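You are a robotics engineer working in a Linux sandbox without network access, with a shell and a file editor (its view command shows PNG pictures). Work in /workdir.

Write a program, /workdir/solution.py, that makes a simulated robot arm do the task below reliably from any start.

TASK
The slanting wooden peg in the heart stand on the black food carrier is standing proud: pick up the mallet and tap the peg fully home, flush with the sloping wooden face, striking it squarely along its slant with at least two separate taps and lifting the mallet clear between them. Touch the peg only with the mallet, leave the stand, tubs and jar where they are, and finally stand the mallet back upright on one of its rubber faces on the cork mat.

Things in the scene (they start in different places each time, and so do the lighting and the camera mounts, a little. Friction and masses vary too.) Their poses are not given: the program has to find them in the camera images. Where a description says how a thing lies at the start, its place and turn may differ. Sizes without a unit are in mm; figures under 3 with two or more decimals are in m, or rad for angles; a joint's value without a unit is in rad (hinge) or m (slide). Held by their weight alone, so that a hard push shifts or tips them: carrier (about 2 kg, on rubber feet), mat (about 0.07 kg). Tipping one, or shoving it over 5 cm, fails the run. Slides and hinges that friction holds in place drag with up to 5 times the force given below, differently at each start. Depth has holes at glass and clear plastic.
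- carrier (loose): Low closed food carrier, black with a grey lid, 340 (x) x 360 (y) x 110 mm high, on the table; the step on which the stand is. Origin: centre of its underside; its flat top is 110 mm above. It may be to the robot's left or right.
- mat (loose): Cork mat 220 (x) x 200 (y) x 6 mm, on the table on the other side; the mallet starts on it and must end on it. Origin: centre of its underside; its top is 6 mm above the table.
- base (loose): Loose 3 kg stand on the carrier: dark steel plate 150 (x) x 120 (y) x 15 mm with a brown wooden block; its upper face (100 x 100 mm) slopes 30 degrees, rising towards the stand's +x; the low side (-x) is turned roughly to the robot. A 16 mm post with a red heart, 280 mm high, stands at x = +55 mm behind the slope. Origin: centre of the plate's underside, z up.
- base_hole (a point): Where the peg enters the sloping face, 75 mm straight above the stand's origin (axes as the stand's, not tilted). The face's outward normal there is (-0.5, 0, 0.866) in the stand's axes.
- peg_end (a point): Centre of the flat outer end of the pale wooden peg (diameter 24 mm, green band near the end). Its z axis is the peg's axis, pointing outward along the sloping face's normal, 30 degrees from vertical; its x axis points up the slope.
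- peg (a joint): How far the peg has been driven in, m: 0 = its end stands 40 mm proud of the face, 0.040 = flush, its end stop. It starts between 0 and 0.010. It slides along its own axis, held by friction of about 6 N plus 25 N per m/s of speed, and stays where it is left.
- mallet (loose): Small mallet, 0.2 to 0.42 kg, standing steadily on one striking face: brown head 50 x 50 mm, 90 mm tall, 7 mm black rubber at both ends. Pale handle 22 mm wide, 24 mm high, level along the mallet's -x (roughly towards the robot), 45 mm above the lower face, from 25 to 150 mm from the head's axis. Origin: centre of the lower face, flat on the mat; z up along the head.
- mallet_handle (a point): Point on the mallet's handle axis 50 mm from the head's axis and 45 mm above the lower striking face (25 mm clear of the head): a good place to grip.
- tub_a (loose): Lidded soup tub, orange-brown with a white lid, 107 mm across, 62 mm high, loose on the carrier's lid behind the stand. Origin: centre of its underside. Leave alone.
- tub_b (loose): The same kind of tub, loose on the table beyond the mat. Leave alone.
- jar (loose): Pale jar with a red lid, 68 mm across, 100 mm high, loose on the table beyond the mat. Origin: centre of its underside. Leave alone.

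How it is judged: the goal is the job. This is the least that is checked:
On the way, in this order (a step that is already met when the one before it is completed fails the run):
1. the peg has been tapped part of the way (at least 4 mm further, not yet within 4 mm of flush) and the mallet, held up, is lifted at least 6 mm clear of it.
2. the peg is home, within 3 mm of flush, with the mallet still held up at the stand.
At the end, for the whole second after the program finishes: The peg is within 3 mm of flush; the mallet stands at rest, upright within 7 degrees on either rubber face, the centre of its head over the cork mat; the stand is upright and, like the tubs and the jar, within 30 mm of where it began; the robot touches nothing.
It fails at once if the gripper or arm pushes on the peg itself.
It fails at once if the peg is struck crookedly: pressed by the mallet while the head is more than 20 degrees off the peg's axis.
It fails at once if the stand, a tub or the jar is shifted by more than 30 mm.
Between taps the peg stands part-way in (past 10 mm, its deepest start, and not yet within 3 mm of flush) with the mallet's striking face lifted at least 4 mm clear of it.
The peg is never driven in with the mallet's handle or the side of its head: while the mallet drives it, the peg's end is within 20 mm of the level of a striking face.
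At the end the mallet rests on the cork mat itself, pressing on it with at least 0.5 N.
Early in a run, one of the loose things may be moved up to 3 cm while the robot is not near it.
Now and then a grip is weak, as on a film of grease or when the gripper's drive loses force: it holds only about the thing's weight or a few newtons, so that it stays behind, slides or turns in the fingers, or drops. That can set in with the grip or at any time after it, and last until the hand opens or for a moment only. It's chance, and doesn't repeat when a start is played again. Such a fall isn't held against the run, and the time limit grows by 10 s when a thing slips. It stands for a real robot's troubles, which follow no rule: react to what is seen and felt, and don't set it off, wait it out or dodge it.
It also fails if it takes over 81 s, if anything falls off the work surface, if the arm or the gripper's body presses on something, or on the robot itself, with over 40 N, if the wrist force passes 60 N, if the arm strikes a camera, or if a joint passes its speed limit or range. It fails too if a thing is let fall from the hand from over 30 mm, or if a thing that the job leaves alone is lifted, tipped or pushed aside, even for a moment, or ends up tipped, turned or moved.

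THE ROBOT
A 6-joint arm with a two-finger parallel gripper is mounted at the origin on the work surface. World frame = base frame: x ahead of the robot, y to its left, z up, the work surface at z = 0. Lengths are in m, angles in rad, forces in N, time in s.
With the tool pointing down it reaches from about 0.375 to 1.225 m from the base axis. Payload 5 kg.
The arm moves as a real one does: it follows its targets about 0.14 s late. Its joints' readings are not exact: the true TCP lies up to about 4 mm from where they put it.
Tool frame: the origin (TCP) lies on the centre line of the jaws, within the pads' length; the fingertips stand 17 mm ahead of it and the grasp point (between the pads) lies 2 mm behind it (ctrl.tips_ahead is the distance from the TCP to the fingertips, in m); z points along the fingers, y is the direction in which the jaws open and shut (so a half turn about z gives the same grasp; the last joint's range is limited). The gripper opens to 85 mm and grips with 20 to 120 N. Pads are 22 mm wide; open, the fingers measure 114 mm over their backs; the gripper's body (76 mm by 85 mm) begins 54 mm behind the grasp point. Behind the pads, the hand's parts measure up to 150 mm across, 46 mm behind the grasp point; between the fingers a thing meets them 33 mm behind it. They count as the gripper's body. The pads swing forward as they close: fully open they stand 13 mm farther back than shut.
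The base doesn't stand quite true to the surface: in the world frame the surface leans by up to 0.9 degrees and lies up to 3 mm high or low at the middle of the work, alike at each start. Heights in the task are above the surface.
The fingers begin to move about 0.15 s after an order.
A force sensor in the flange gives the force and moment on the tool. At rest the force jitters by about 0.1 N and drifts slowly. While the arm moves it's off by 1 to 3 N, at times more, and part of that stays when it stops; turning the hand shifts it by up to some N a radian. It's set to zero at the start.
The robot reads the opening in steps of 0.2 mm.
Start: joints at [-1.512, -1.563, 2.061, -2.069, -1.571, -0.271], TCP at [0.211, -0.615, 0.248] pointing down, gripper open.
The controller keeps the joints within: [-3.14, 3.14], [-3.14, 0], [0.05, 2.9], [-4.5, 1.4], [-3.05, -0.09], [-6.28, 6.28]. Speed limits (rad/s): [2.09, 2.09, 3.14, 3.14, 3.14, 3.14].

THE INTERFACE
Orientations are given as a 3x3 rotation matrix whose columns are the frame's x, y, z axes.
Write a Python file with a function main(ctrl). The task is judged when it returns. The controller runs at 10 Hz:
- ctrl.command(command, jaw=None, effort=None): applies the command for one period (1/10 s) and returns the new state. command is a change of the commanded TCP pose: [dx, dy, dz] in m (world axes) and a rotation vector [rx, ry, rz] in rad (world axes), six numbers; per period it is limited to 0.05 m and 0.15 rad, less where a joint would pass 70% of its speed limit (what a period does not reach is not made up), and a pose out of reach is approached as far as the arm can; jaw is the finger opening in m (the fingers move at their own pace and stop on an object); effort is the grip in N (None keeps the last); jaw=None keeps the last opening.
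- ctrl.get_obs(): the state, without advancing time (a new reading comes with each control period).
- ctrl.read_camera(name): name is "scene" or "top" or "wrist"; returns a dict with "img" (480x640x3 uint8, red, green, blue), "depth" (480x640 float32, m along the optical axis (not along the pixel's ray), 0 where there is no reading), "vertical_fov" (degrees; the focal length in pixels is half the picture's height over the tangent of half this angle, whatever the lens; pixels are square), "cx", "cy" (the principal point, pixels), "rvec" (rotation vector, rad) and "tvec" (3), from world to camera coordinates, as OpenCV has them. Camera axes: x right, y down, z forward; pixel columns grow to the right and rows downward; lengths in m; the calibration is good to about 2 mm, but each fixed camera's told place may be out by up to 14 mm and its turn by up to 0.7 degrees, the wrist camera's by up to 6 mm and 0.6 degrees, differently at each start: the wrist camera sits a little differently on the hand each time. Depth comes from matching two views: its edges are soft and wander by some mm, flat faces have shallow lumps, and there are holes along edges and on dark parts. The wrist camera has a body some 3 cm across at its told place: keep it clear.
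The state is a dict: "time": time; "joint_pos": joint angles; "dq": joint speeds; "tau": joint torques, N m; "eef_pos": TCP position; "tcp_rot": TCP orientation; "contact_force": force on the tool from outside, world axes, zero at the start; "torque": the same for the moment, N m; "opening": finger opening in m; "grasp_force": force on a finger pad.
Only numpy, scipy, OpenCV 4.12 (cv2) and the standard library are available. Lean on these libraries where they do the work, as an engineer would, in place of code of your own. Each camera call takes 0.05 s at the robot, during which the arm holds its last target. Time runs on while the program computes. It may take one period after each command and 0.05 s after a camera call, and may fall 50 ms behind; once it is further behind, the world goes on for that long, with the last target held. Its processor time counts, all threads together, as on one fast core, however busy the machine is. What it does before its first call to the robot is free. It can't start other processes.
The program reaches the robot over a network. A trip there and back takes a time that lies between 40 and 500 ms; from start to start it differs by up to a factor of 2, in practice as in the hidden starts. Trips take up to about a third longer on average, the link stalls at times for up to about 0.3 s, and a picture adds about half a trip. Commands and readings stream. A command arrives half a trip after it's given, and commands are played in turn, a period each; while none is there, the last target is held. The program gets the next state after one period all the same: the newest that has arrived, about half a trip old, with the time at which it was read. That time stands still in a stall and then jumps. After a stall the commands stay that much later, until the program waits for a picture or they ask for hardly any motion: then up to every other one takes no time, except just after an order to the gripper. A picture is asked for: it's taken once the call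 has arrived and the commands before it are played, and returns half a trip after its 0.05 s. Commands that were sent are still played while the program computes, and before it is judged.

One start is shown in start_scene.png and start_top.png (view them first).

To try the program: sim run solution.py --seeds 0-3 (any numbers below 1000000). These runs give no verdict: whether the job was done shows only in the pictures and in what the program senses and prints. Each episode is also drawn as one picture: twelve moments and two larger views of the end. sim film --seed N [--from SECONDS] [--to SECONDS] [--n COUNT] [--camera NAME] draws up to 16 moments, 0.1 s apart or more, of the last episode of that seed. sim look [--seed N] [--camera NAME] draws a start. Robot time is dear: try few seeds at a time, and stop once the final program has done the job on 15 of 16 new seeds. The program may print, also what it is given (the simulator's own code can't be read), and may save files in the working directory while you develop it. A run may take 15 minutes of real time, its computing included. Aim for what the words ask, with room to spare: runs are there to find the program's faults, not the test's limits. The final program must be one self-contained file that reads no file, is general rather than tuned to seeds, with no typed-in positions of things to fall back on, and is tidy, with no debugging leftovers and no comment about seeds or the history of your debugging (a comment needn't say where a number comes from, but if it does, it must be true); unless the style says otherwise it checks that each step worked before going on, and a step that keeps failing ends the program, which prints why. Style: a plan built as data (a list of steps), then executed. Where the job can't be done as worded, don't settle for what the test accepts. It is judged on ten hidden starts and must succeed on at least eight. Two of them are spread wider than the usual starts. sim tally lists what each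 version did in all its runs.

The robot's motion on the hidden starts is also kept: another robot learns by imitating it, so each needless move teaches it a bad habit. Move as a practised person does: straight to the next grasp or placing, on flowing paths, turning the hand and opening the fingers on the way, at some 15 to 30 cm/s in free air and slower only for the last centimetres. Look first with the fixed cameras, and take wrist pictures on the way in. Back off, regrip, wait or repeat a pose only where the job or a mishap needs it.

View /workdir/start_scene.png

View /workdir/start_top.png

```bash
cd /workdir; ls -la; sim --help; sim run --help; sim film --help; sim look --help; nproc; python3 -c "import numpy,scipy,cv2;print(numpy.__version__,scipy.__version__,cv2.__version__)"; python3 -c "import matplotlib"
```

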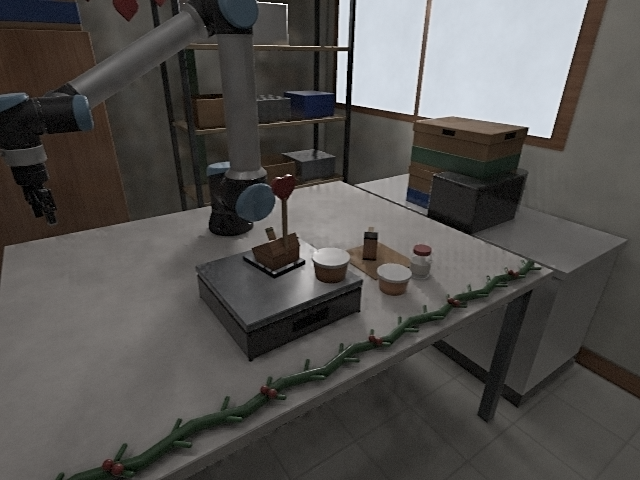

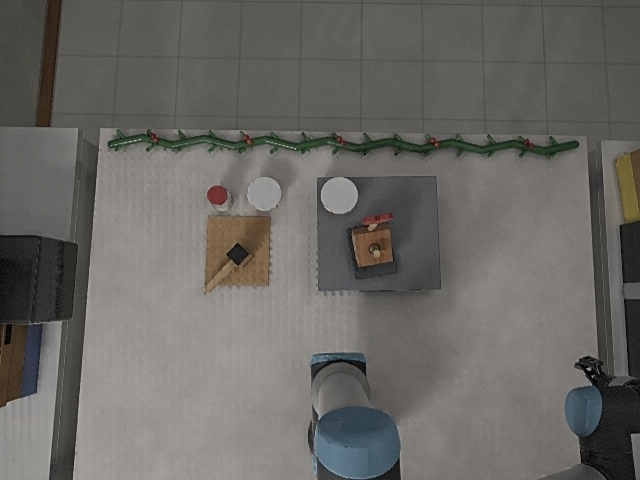

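```text
total 808
drwxr-xr-x  3 agent agent   4096 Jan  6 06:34 .
drwxr-xr-x 23 root  root    4096 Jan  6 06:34 ..
drwxr-xr-x  2 agent agent   4096 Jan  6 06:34 pics
-rw-r--r--  1 agent agent 417942 Jan  1  1970 start_scene.png
-rw-r--r--  1 agent agent 392263 Jan  1  1970 start_top.png
usage: sim [-h] {run,look,film,tally} ...

positional arguments:
  {run,look,film,tally}

options:
  -h, --help            show this help message and exit
usage: sim run [-h] [--seeds SEEDS] [--film] program

positional arguments:
  program

options:
  -h, --help     show this help message and exit
  --seeds SEEDS
  --film
usage: sim film [-h] [--seed SEED] [--from START] [--to STOP] [--n N]
                [--camera CAMERA]

options:
  -h, --help       show this help message and exit
  --seed SEED
  --from START
  --to STOP
  --n N
  --camera CAMERA
usage: sim look [-h] [--seed SEED] [--camera CAMERA]

options:
  -h, --help       show this help message and exit
  --seed SEED
  --camera CAMERA
4
2.3.5 1.16.1 4.12.0
Traceback (most recent call last):
  File "<string>", line 1, in <module>
    import matplotlib
ModuleNotFoundError: No module named 'matplotlib'
```

```bash
cd /workdir; mkdir -p data; cat > grab.py <<'E'
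import numpy as np, pickle, time, os
def main(ctrl):
    o=ctrl.get_obs(); print(o, ctrl.tips_ahead, [a for a in dir(ctrl) if a[0]!='_'])
    d={'obs':o}
    for n in ('top','scene','wrist'):
        d[n]=ctrl.read_camera(n); print(n,{k:v for k,v in d[n].items() if k not in('img','depth')}, ctrl.get_obs()['time'])
    k=len(os.listdir('data'))
    pickle.dump(d,open('data/g%d_%d.pkl'%(k,int(abs(d['top']['tvec'][0])*1e6)),'wb'))
E
sim run grab.py --seeds 0-5; ls data pics
```

```text
seed 0: ran (1.92 s)
  peaks (forces smoothed over 0.04 s; joint_speed as a share of its limit): {'wrist_N': 0.04, 'joint_speed': 0.0}
  printed:
    {'time': 0.0, 'joint_pos': array([-1.51200253, -1.56330115,  2.06120453, -2.06879927, -1.57079962,
           -0.2710064 ]), 'dq': array([ 0.00040645, -0.00029016, -0.00122098, -0.00018714, -0.00139586,
            0.00014843]), 'tau': array([-2.99713494e-02, -4.24211030e+01, -4.13274907e+01, -4.13856393e+00,
           -1.68901958e-02,  1.43731441e-02]), 'eef_pos': array([ 0.21049946, -0.61498785,  0.24834396]), 'tcp_rot': array([[ 3.23853993e-01, -9.46107072e-01,  2.56612435e-06],
           [-9.46107067e-01, -3.23853992e-01, -9.95834084e-05],
           [ 9.50476166e-05,  2.98226561e-05, -9.99999995e-01]]), 'contact_force': array([0., 0., 0.]), 'torque': array([-4.49821155e-05, -6.32912736e-04,  3.82855496e-04]), 'grasp_force': 0.0, 'opening': 0.085463} 0.017 ['MotionError', 'command', 'get_obs', 'read_camera', 'tips_ahead']
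    top {'vertical_fov': 54.37797036122321, 'cx': 322.4754009374483, 'cy': 236.69600570418314, 'rvec': array([ 2.14167821, -2.16894829,  0.15130354]), 'tvec': array([0.04463307, 0.58900684, 1.41285608])} 0.1583
    scene {'vertical_fov': 63.844308729148814, 'cx': 316.09045991714464, 'cy': 241.50360661202816, 'rvec': array([ 1.87222755,  1.00837057, -0.5915872 ]), 'tvec': array([-0.354376  , -0.07809529,  1.64111693])} 0.3583
    wrist {'vertical_fov': 69.95547621848233, 'cx': 317.8544698895065, 'cy': 240.5724213508063, 'rvec': array([-0.49958338,  3.01373724,  0.47041287]), 'tvec': array([-0.01310112,  0.57990672,  0.5782304 ])} 0.5667
seed 1: ran (2.26 s)
  peaks (forces smoothed over 0.04 s; joint_speed as a share of its limit): {'wrist_N': 0.04, 'joint_speed': 0.0}
  printed:
    {'time': 0.0, 'joint_pos': array([-1.51199955, -1.56329842,  2.06120038, -2.06880223, -1.57079878,
           -0.27099852]), 'dq': array([-0.00019465,  0.00013358, -0.00109277,  0.00013846,  0.00027682,
            0.00090688]), 'tau': array([-2.20822046e-02, -4.24688086e+01, -4.13094849e+01, -4.13316122e+00,
            2.33111303e-02,  3.36993912e-02]), 'eef_pos': array([ 0.21050171, -0.61499046,  0.24834519]), 'tcp_rot': array([[ 3.23849356e-01, -9.46108659e-01,  3.66452738e-06],
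           [-9.46108654e-01, -3.23849355e-01, -1.03916327e-04],
           [ 9.95028916e-05,  3.01861946e-05, -9.99999995e-01]]), 'contact_force': array([0., 0., 0.]), 'torque': array([0.00733582, 0.00489026, 0.00276422]), 'grasp_force': 0.0, 'opening': 0.085463} 0.017 ['MotionError', 'command', 'get_obs', 'read_camera', 'tips_ahead']
    top {'vertical_fov': 54.37797036122321, 'cx': 322.4754009374483, 'cy': 236.69600570418314, 'rvec': array([ 2.12489725, -2.16784816,  0.14926367]), 'tvec': array([0.07546506, 0.57468609, 1.4256899 ])} 0.225
    scene {'vertical_fov': 63.844308729148814, 'cx': 316.09045991714464, 'cy': 241.50360661202816, 'rvec': array([ 1.85246231,  0.98495537, -0.58679047]), 'tvec': array([-0.36790454, -0.08376159,  1.6302796 ])} 0.55
    wrist {'vertical_fov': 69.95547621848233, 'cx': 317.8544698895065, 'cy': 240.5724213508063, 'rvec': array([-0.49958328,  3.01373724,  0.47041277]), 'tvec': array([-0.01310133,  0.57990701,  0.57822927])} 0.8667
seed 2: ran (1.94 s)
  peaks (forces smoothed over 0.04 s; joint_speed as a share of its limit): {'wrist_N': 0.04, 'joint_speed': 0.0}
  printed:
    {'time': 0.0, 'joint_pos': array([-1.51199554, -1.56329832,  2.0612023 , -2.06879955, -1.57080202,
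           -0.27099613]), 'dq': array([-0.00030305, -0.00040913,  0.00020228,  0.00048826, -0.00014437,
           -0.00049073]), 'tau': array([-2.98406575e-02, -4.25008769e+01, -4.13289124e+01, -4.13928918e+00,
           -1.35891276e-02, -2.63846820e-02]), 'eef_pos': array([ 0.21050319, -0.6149879 ,  0.24834362]), 'tcp_rot': array([[ 3.23850889e-01, -9.46108134e-01,  1.52681568e-07],
           [-9.46108130e-01, -3.23850887e-01, -9.94091692e-05],
           [ 9.41012697e-05,  3.20492946e-05, -9.99999995e-01]]), 'contact_force': array([0., 0., 0.]), 'torque': array([-0.00011261,  0.00106573,  0.00080366]), 'grasp_force': 0.0, 'opening': 0.085463} 0.017 ['MotionError', 'command', 'get_obs', 'read_camera', 'tips_ahead']
    top {'vertical_fov': 54.37797036122321, 'cx': 322.4754009374483, 'cy': 236.69600570418314, 'rvec': array([ 2.17552168, -2.14326968,  0.18058322]), 'tvec': array([0.03029939, 0.59700687, 1.43866899])} 0.1667
    scene {'vertical_fov': 63.844308729148814, 'cx': 316.09045991714464, 'cy': 241.50360661202816, 'rvec': array([ 1.87780092,  1.00705846, -0.61959954]), 'tvec': array([-0.3442886 , -0.09392436,  1.64366799])} 0.3833
    wrist {'vertical_fov': 69.95547621848233, 'cx': 317.8544698895065, 'cy': 240.5724213508063, 'rvec': array([-0.49958364,  3.01373737,  0.47041266]), 'tvec': array([-0.01309774,  0.57990973,  0.57822655])} 0.5917
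seed 3: ran (2.18 s)
  peaks (forces smoothed over 0.04 s; joint_speed as a share of its limit): {'wrist_N': 0.04, 'joint_speed': 0.0}
  printed:
    {'time': 0.0, 'joint_pos': array([-1.51199843, -1.56329886,  2.06119932, -2.06879988, -1.57079477,
           -0.27100009]), 'dq': array([-0.0004462 ,  0.00041466, -0.00025536,  0.00066129, -0.00084279,
           -0.00028661]), 'tau': array([-6.02895461e-02, -4.25547547e+01, -4.13371084e+01, -4.09847435e+00,
            3.57822672e-03, -5.39600819e-03]), 'eef_pos': array([ 0.21050349, -0.61499007,  0.24834584]), 'tcp_rot': array([[ 3.23851902e-01, -9.46107788e-01,  7.61715773e-06],
           [-9.46107782e-01, -3.23851901e-01, -1.02826668e-04],
           [ 9.97519423e-05,  2.60939597e-05, -9.99999995e-01]]), 'contact_force': array([0., 0., 0.]), 'torque': array([-0.00577508,  0.00090454,  0.00440249]), 'grasp_force': 0.0, 'opening': 0.085463} 0.017 ['MotionError', 'command', 'get_obs', 'read_camera', 'tips_ahead']
    top {'vertical_fov': 54.37797036122321, 'cx': 322.4754009374483, 'cy': 236.69600570418314, 'rvec': array([ 2.19071375, -2.13911816,  0.12426353]), 'tvec': array([0.04302745, 0.56622356, 1.45262387])} 0.2167
    scene {'vertical_fov': 63.844308729148814, 'cx': 316.09045991714464, 'cy': 241.50360661202816, 'rvec': array([ 1.88010443,  1.01367034, -0.60670825]), 'tvec': array([-0.34221321, -0.11105694,  1.64973706])} 0.5
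    wrist {'vertical_fov': 69.95547621848233, 'cx': 317.8544698895065, 'cy': 240.5724213508063, 'rvec': array([-0.49958319,  3.01373721,  0.47041307]), 'tvec': array([-0.01309993,  0.57990733,  0.57823014])} 0.8083
seed 4: ran (1.99 s)
  peaks (forces smoothed over 0.04 s; joint_speed as a share of its limit): {'wrist_N': 0.04, 'joint_speed': 0.0}
  printed:
    {'time': 0.0, 'joint_pos': array([-1.51199885, -1.5632983 ,  2.06120145, -2.0687975 , -1.57079815,
           -0.27100029]), 'dq': array([-0.00012322,  0.00018619, -0.00059774, -0.00021337, -0.00107227,
            0.0003552 ]), 'tau': array([-3.61852052e-02, -4.25291038e+01, -4.13372713e+01, -4.12486224e+00,
           -4.61242604e-02, -2.00868804e-02]), 'eef_pos': array([ 0.2105022 , -0.61498843,  0.24834388]), 'tcp_rot': array([[ 3.23851698e-01, -9.46107857e-01,  3.93603983e-06],
           [-9.46107853e-01, -3.23851697e-01, -9.79518522e-05],
           [ 9.39477101e-05,  2.79979554e-05, -9.99999995e-01]]), 'contact_force': array([0., 0., 0.]), 'torque': array([ 0.00102446, -0.00191607,  0.00896627]), 'grasp_force': 0.0, 'opening': 0.085463} 0.017 ['MotionError', 'command', 'get_obs', 'read_camera', 'tips_ahead']
    top {'vertical_fov': 54.37797036122321, 'cx': 322.4754009374483, 'cy': 236.69600570418314, 'rvec': array([ 2.14977758, -2.13657228,  0.14506145]), 'tvec': array([0.05654975, 0.58126635, 1.42403277])} 0.175
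    scene {'vertical_fov': 63.844308729148814, 'cx': 316.09045991714464, 'cy': 241.50360661202816, 'rvec': array([ 1.85685469,  1.00291788, -0.6264151 ]), 'tvec': array([-0.34761406, -0.05216401,  1.64424777])} 0.4
    wrist {'vertical_fov': 69.95547621848233, 'cx': 317.8544698895065, 'cy': 240.5724213508063, 'rvec': array([-0.49958317,  3.01373738,  0.47041274]), 'tvec': array([-0.01310279,  0.57990635,  0.57822919])} 0.6333
seed 5: ran (2.1 s)
  peaks (forces smoothed over 0.04 s; joint_speed as a share of its limit): {'wrist_N': 0.04, 'joint_speed': 0.0}
  printed:
    {'time': 0.0, 'joint_pos': array([-1.51199821, -1.56330146,  2.06120068, -2.06880443, -1.57079759,
           -0.27100403]), 'dq': array([ 0.00020798,  0.00089773, -0.00077427, -0.0006012 , -0.00040317,
            0.00013476]), 'tau': array([-3.25866943e-02, -4.25957809e+01, -4.13737101e+01, -4.10809436e+00,
           -5.58884784e-02,  1.67582794e-02]), 'eef_pos': array([ 0.21050287, -0.61499039,  0.24834717]), 'tcp_rot': array([[ 3.23855848e-01, -9.46106437e-01,  5.13959419e-06],
           [-9.46106431e-01, -3.23855846e-01, -1.08765587e-04],
           [ 1.04568309e-04,  3.03617681e-05, -9.99999994e-01]]), 'contact_force': array([0., 0., 0.]), 'torque': array([-0.00862906, -0.00303494, -0.00073618]), 'grasp_force': 0.0, 'opening': 0.085463} 0.017 ['MotionError', 'command', 'get_obs', 'read_camera', 'tips_ahead']
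    top {'vertical_fov': 54.37797036122321, 'cx': 322.4754009374483, 'cy': 236.69600570418314, 'rvec': array([ 2.14063123, -2.18465455,  0.16486914]), 'tvec': array([0.05071262, 0.57317952, 1.42106188])} 0.2
    scene {'vertical_fov': 63.844308729148814, 'cx': 316.09045991714464, 'cy': 241.50360661202816, 'rvec': array([ 1.85808587,  1.01233918, -0.5899516 ]), 'tvec': array([-0.35285185, -0.08698524,  1.644729  ])} 0.4667
    wrist {'vertical_fov': 69.95547621848233, 'cx': 317.8544698895065, 'cy': 240.5724213508063, 'rvec': array([-0.49958325,  3.01373726,  0.47041252]), 'tvec': array([-0.0130975 ,  0.57990961,  0.57822747])} 0.7333
6 run
data:
g0_30299.pkl
g1_43027.pkl
g2_44633.pkl
g3_75465.pkl
g4_56549.pkl
g5_50712.pkl

pics:
```

```bash
cd /workdir; cat > v.py <<'E'
import pickle,glob,cv2,numpy as np
fs=sorted(glob.glob('data/g*.pkl'))
rows=[];rows2=[]
for f in fs:
    d=pickle.load(open(f,'rb'))
    c=d['top']
    R=cv2.Rodrigues(c['rvec'])[0]; print(f,-R.T@c['tvec'])
    fl=240/np.tan(np.radians(c['vertical_fov']/2))
    v,u=np.mgrid[:480,:640];z=c['depth']
    P=(np.stack([(u-c['cx'])/fl*z,(v-c['cy'])/fl*z,z],-1)-c['tvec'])@R
    h=cv2.applyColorMap(np.clip((P[...,2]+.02)/.26*255,0,255).astype('u1'),cv2.COLORMAP_TURBO);h[z==0]=0
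    rows.append(cv2.resize(np.hstack([c['img'][130:340,150:500,::-1],h[130:340,150:500]]),None,fx=2,fy=2,interpolation=cv2.INTER_NEAREST))
    rows2.append(d['scene']['img'][...,::-1])
w=d['wrist'];R=cv2.Rodrigues(w['rvec'])[0];T=d['obs']['tcp_rot'];print(T.T@(-R.T@w['tvec']-d['obs']['eef_pos']),T.T@R.T)
cv2.imwrite('a.png',np.vstack(rows[:3]));cv2.imwrite('b.png',np.vstack(rows[3:]))
rows2[-1]=w['img'][...,::-1]
cv2.imwrite('c.png',np.vstack([np.hstack(rows2[:3]),np.hstack(rows2[3:])]))
E
python3 v.py
```

View /workdir/a.png

View /workdir/b.png

View /workdir/c.png

```text
data/g0_30299.pkl [0.38709921 0.07487973 1.5071997 ]
data/g1_43027.pkl [0.3992023  0.05857592 1.50657989]
data/g2_44633.pkl [0.39623237 0.04800924 1.47843785]
data/g3_75465.pkl [0.36874344 0.06167679 1.49290824]
data/g4_56549.pkl [0.37144046 0.04741207 1.49289043]
data/g5_50712.pkl [0.3829118  0.07085708 1.48286251]
[ 0.07853552  0.01387326 -0.12560754] [[-1.21070535e-03 -9.52384957e-01 -3.04895765e-01]
 [ 9.99999239e-01 -1.22538207e-03 -1.43225935e-04]
 [-2.37207578e-04 -3.04895706e-01  9.52385716e-01]]
```

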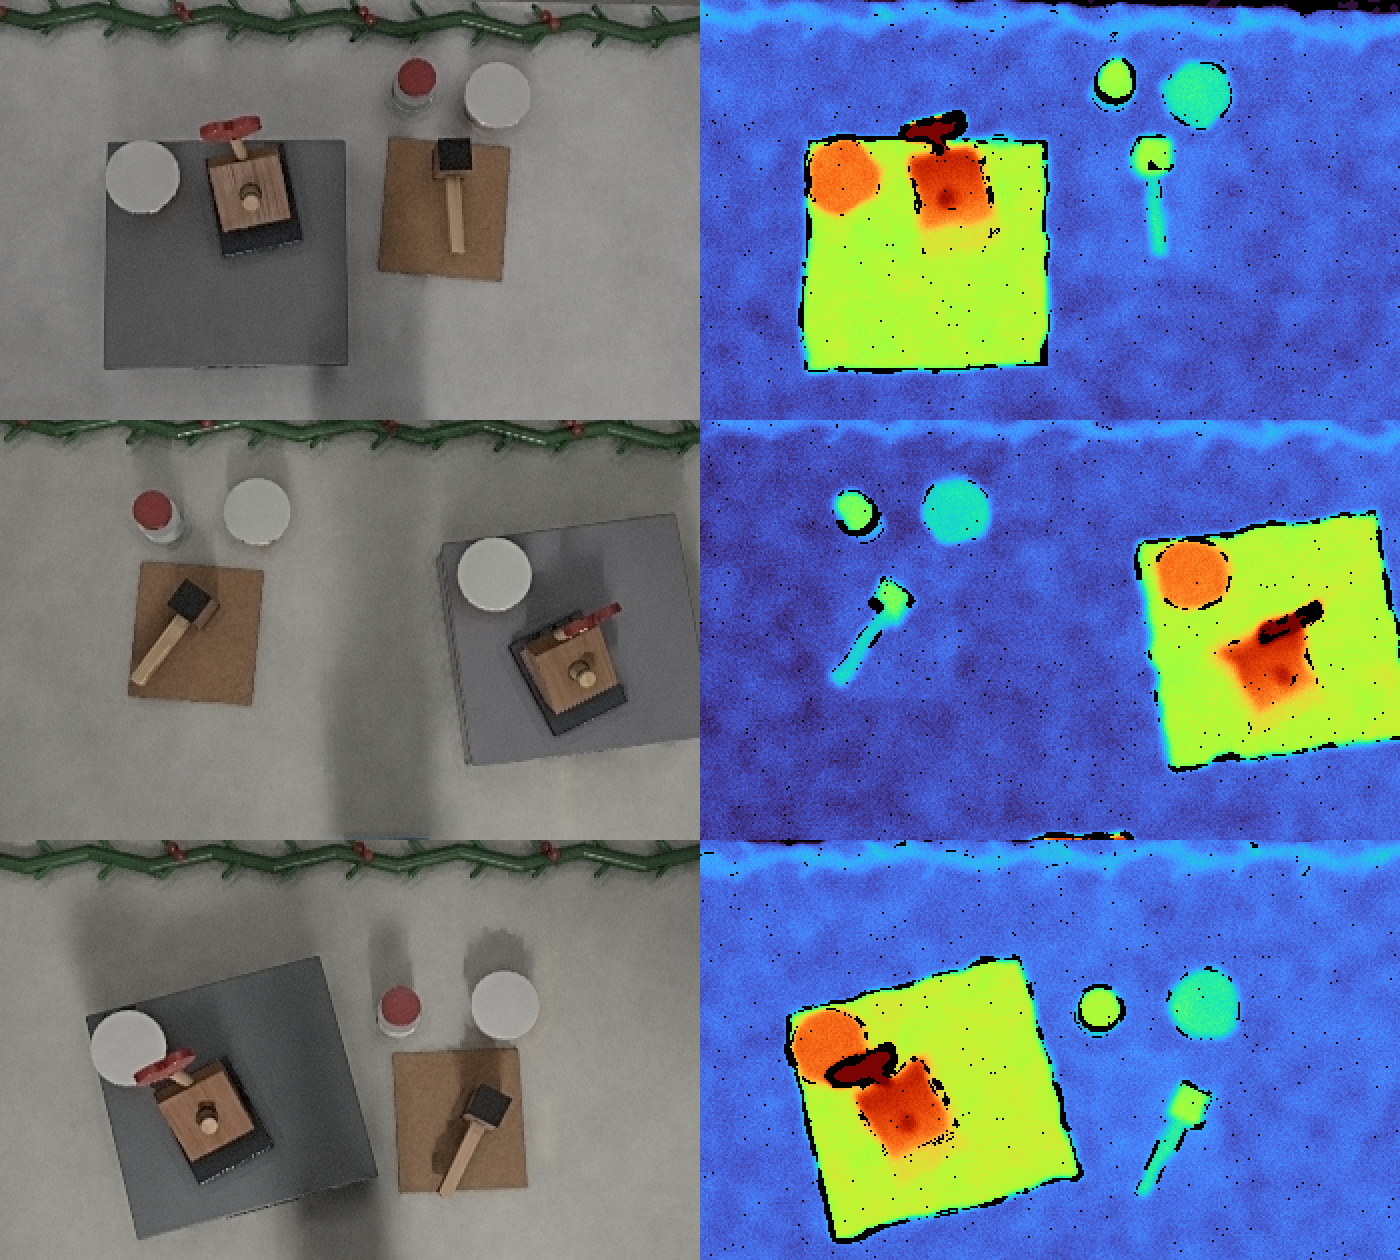

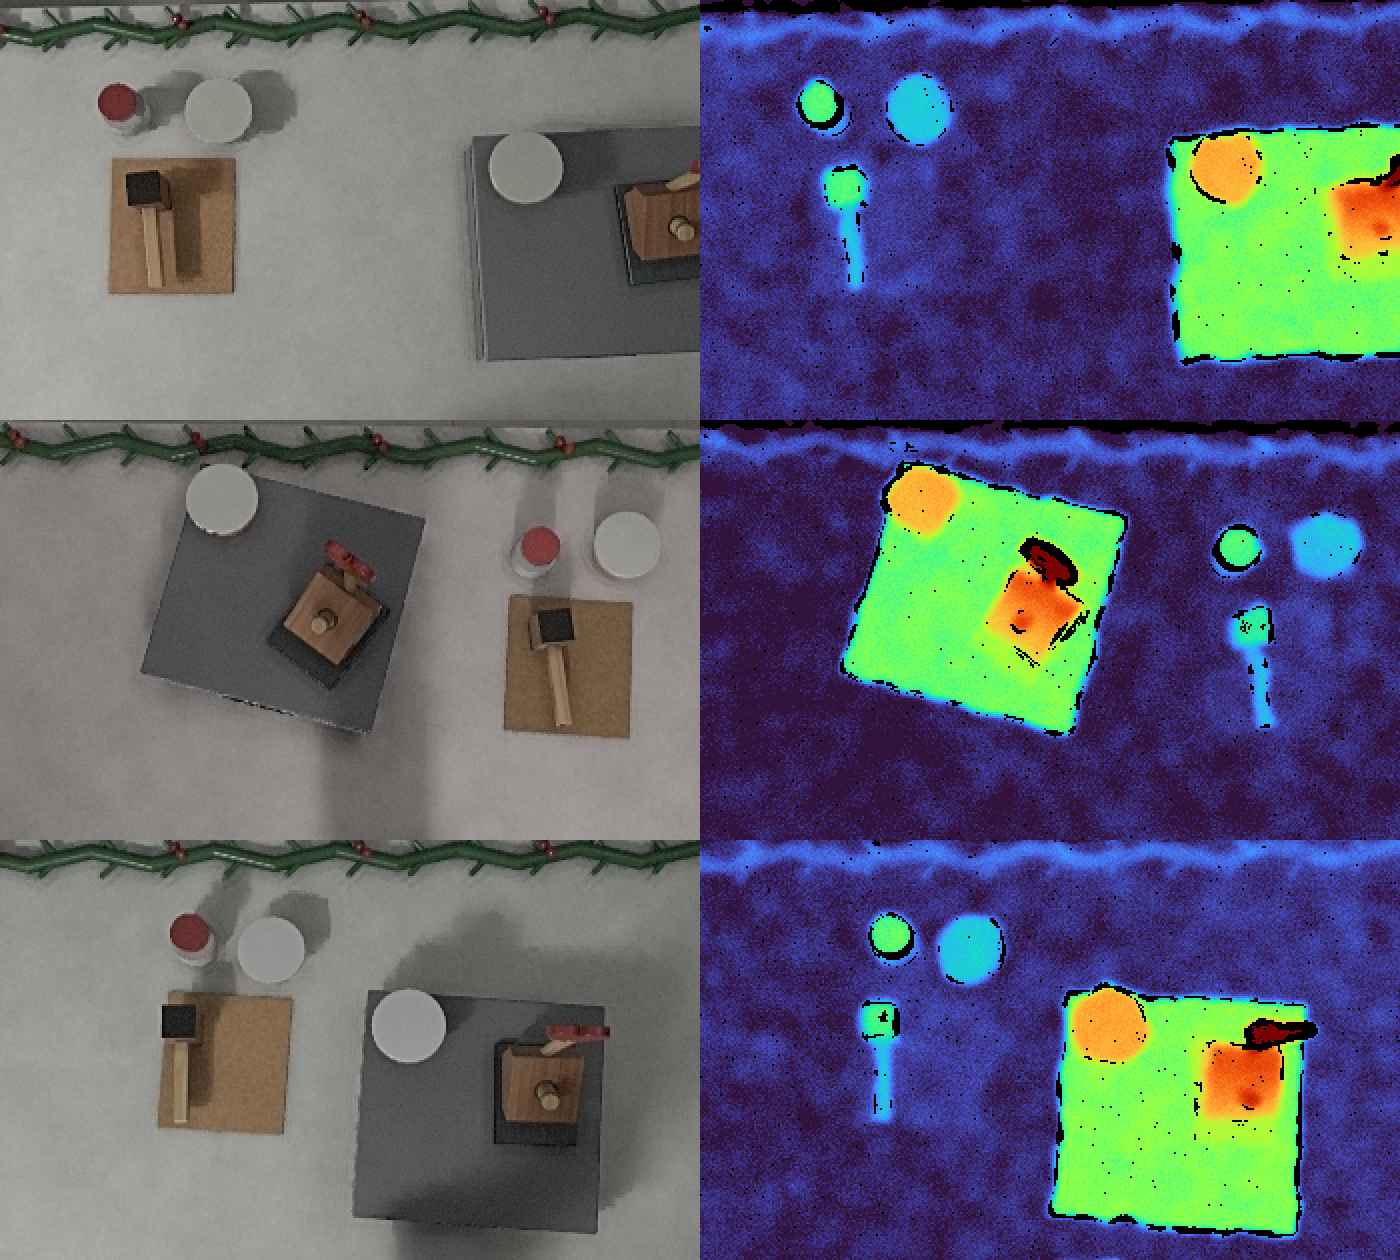

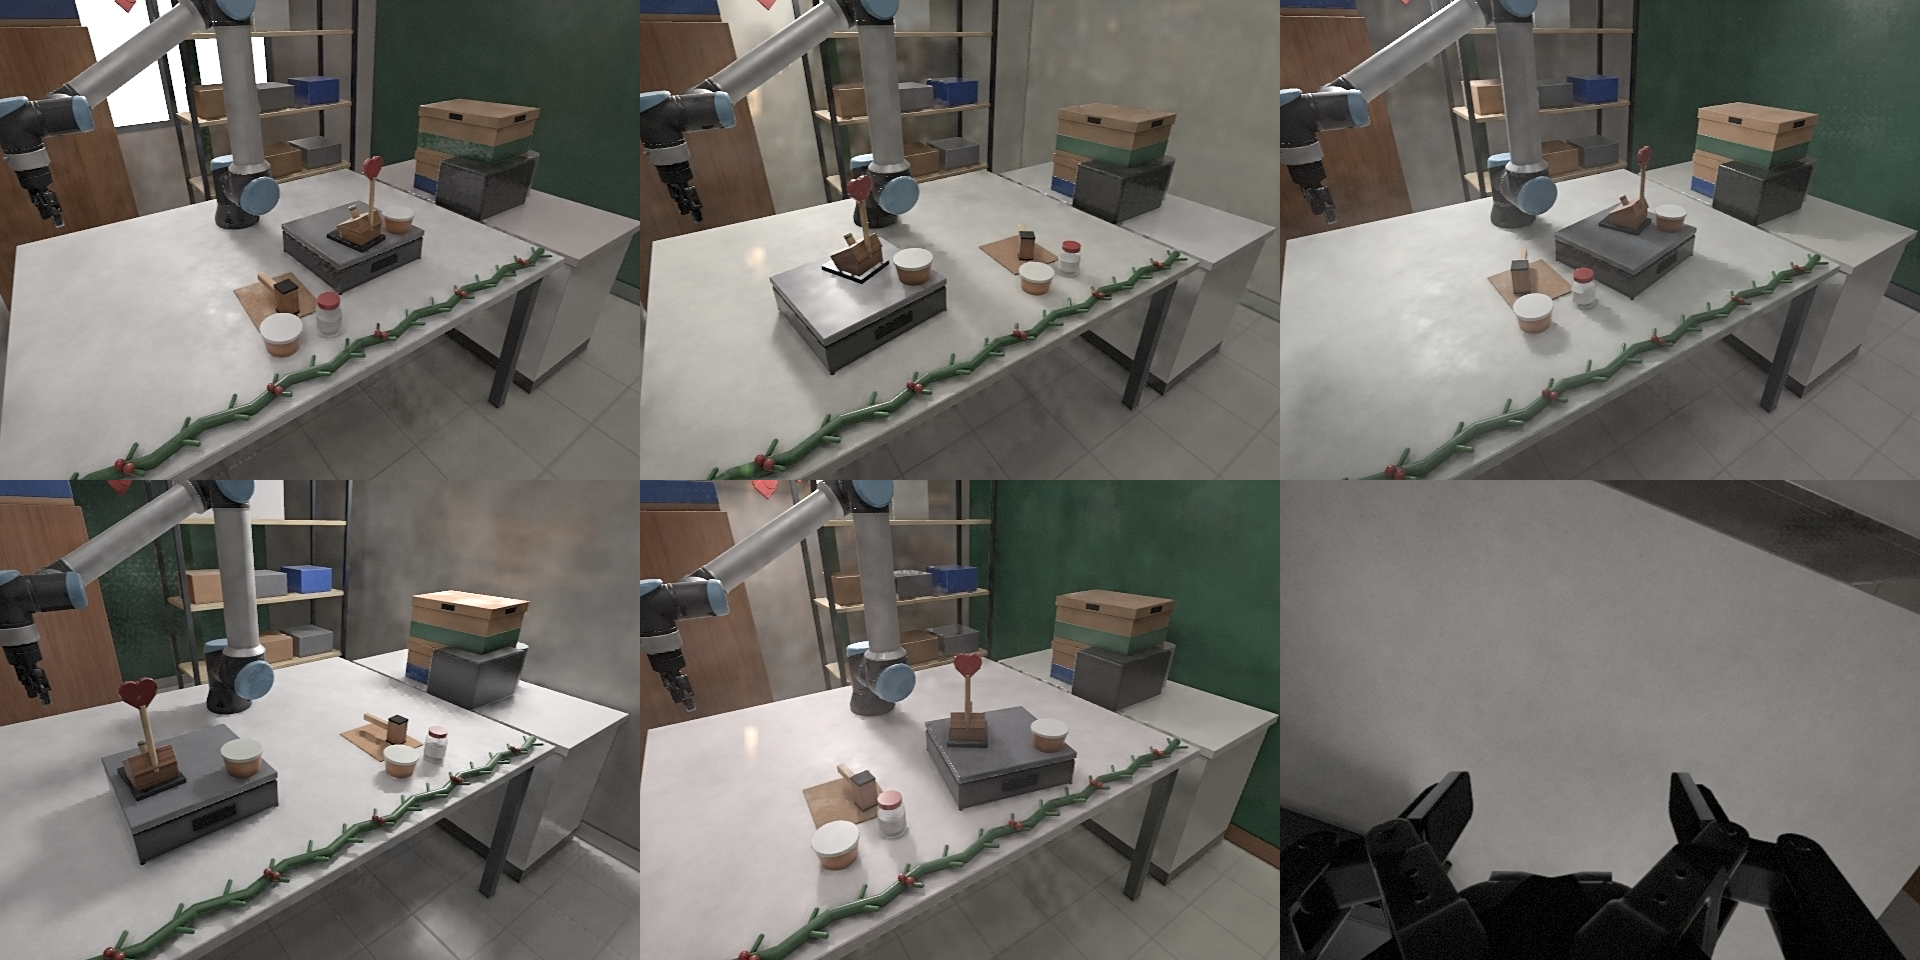

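```bash
cd /workdir; cat > v.py <<'E'
import pickle,glob,cv2,numpy as np
from scipy import ndimage as ni
fs=sorted(glob.glob('data/g*.pkl'))
for f in fs:
    d=pickle.load(open(f,'rb'))
    c=d['top']
    R=cv2.Rodrigues(c['rvec'])[0]
    fl=240/np.tan(np.radians(c['vertical_fov']/2))
    v,u=np.mgrid[:480,:640];z=c['depth']
    P=(np.stack([(u-c['cx'])/fl*z,(v-c['cy'])/fl*z,z],-1)-c['tvec'])@R
    m=(z>0)&(abs(P[...,2])<.04)&(P[...,0]>.15)&(P[...,0]<1)&(abs(P[...,1])<.65)
    Q=P[m]
    for t in (.02,.01,.006,.006):
        k=np.linalg.lstsq(np.c_[Q[:,:2],np.ones(len(Q))],Q[:,2],rcond=None)[0]
        r=Q[:,2]-Q[:,:2]@k[:2]-k[2];Q=Q[abs(r)<t]
    H=P[...,2]-P[...,:2]@k[:2]-k[2]
    print(f,k.round(4),r.std(), 'table',P[(z>0)&(abs(H)<.005)][:,:2].min(0),P[(z>0)&(abs(H)<.005)][:,:2].max(0))
    hsv=cv2.cvtColor(c['img'],cv2.COLOR_RGB2HSV)
    for lo,hi in((.03,.1),(.1,.12),(.14,.25),(.3,.5)):
      l,n=ni.label((z>0)&(H>lo)&(H<hi)&(P[...,0]>.3)&(P[...,0]<1)&(abs(P[...,1])<.65))
      for i in range(1,n+1):
        s=l==i
        if s.sum()>(150 if lo<.3 else 30): print('  ',lo,s.sum(),P[s].mean(0)[:2].round(3),np.percentile(H[s],[10,50,90]).round(3),np.median(hsv[s],0))
E
python3 v.py; sim look --seed 3 --camera scene
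```

```text
data/g0_30299.pkl [ 0.0135 -0.0023  0.0005] 0.0030938360814089906 table [-0.14580262 -0.95874858] [0.96389072 1.06532473]
   0.03 214 [ 0.803 -0.064] [0.073 0.093 0.098] [  1. 135.  96.]
   0.03 837 [ 0.79  -0.199] [0.043 0.059 0.066] [ 15.   4. 145.]
   0.03 628 [ 0.637 -0.129] [0.037 0.061 0.096] [15. 85. 96.]
   0.1 9333 [0.489 0.213] [0.105 0.11  0.115] [90.  3. 81.]
   0.14 1026 [0.627 0.335] [0.158 0.17  0.175] [ 15.   4. 140.]
   0.14 1325 [0.61  0.179] [0.155 0.187 0.205] [ 12.  83. 116.]
   0.3 132 [0.653 0.192] [0.329 0.362 0.374] [  2.  140.5 112.5]
data/g1_43027.pkl [ 0.0055 -0.0128  0.002 ] 0.0030670072842627705 table [-0.1999321  -0.96984547] [0.94882317 1.09460221]
   0.03 878 [0.754 0.202] [0.045 0.059 0.064] [ 34.  12. 150.]
   0.03 255 [0.746 0.361] [0.063 0.092 0.098] [  1. 133. 106.]
   0.03 448 [ 0.519 -0.114] [0.041 0.077 0.097] [23. 10. 90.]
   0.03 587 [0.564 0.324] [0.04  0.058 0.093] [ 16.  83. 101.]
   0.1 8935 [ 0.553 -0.303] [0.104 0.11  0.115] [120.   5.  98.]
   0.14 976 [ 0.641 -0.153] [0.156 0.169 0.174] [ 34.  12. 157.]
   0.14 1317 [ 0.509 -0.259] [0.152 0.185 0.205] [ 13. 104. 115.]
   0.3 73 [ 0.547 -0.24 ] [0.31  0.345 0.358] [  3. 141.  93.]
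data/g2_44633.pkl [ 0.0029 -0.0028  0.0122] 0.0030504681540141966 table [-0.13880876 -0.95253715] [0.95739875 1.05889433]
   0.03 598 [0.485 0.101] [0.05  0.083 0.098] [60.  5. 72.]
   0.03 965 [ 0.659 -0.207] [0.042 0.059 0.066] [ 24.   8. 159.]
   0.03 154 [ 0.659 -0.05 ] [0.069 0.094 0.099] [  1. 114. 112.]
   0.03 635 [ 0.469 -0.154] [0.039 0.062 0.093] [14. 78. 66.]
   0.1 9253 [0.512 0.18 ] [0.104 0.109 0.114] [90.  5. 74.]
   0.14 905 [0.59  0.345] [0.157 0.17  0.175] [ 24.   8. 158.]
   0.14 1408 [0.494 0.234] [0.157 0.186 0.203] [ 12. 107. 130.]
   0.3 209 [0.532 0.258] [0.324 0.359 0.373] [  2. 123. 116.]
data/g3_75465.pkl [ 0.0046  0.0056 -0.0149] 0.0030803757349315147 table [-0.16862849 -0.93805877] [0.93984461 1.073591  ]
   0.03 829 [0.748 0.262] [0.045 0.059 0.065] [ 42.  16. 146.]
   0.03 245 [0.754 0.416] [0.072 0.093 0.098] [  1. 138. 103.]
   0.03 702 [0.579 0.372] [0.039 0.061 0.096] [16.  90.  93.5]
   0.03 312 [ 0.533 -0.135] [0.038 0.076 0.097] [ 30.   5. 101.]
   0.1 9191 [ 0.494 -0.299] [0.105 0.111 0.116] [90.  7. 78.]
   0.14 927 [ 0.622 -0.202] [0.156 0.171 0.176] [ 41.  17. 134.]
   0.14 1348 [ 0.542 -0.4  ] [0.154 0.187 0.209] [ 12. 119.  90.]
   0.3 140 [ 0.586 -0.406] [0.316 0.357 0.375] [  2. 112.  89.]
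data/g4_56549.pkl [ 0.0047 -0.0048 -0.0177] 0.0031070022069328708 table [-0.16328913 -0.96152735] [0.94344922 1.10474231]
   0.03 863 [ 0.726 -0.384] [0.041 0.057 0.064] [ 23.   7. 147.]
   0.03 201 [ 0.711 -0.244] [0.069 0.094 0.099] [  1. 122. 116.]
   0.03 642 [ 0.546 -0.266] [0.038 0.058 0.089] [15. 87. 97.]
   0.1 8484 [0.619 0.164] [0.104 0.11  0.115] [120.   6.  78.]
   0.14 872 [0.765 0.242] [0.154 0.17  0.176] [ 23.   7. 142.]
   0.14 1313 [0.595 0.08 ] [0.155 0.186 0.206] [ 12. 109.  95.]
   0.3 144 [0.628 0.053] [0.317 0.363 0.375] [  2.5 138.5  91. ]
data/g5_50712.pkl [ 0.0061 -0.0046 -0.014 ] 0.003094181121073635 table [-0.17016483 -0.96064227] [0.95116538 1.03704658]
   0.03 860 [0.741 0.155] [0.046 0.061 0.067] [ 45.   3. 148.]
   0.03 210 [ 0.645 -0.253] [0.041 0.084 0.098] [45.  8. 72.]
   0.03 151 [0.55  0.012] [0.045 0.082 0.097] [40.  7. 81.]
   0.03 587 [0.578 0.294] [0.039 0.06  0.094] [17. 77. 86.]
   0.1 8820 [ 0.445 -0.145] [0.105 0.11  0.115] [90.  6. 77.]
   0.14 1098 [ 0.596 -0.05 ] [0.156 0.17  0.175] [ 45.   3. 149.]
   0.14 1412 [ 0.51  -0.231] [0.155 0.189 0.206] [ 13. 111.  90.]
   0.3 113 [ 0.554 -0.235] [0.323 0.356 0.374] [  2. 126.  97.]
picture: /workdir/pics/look_1.png
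```

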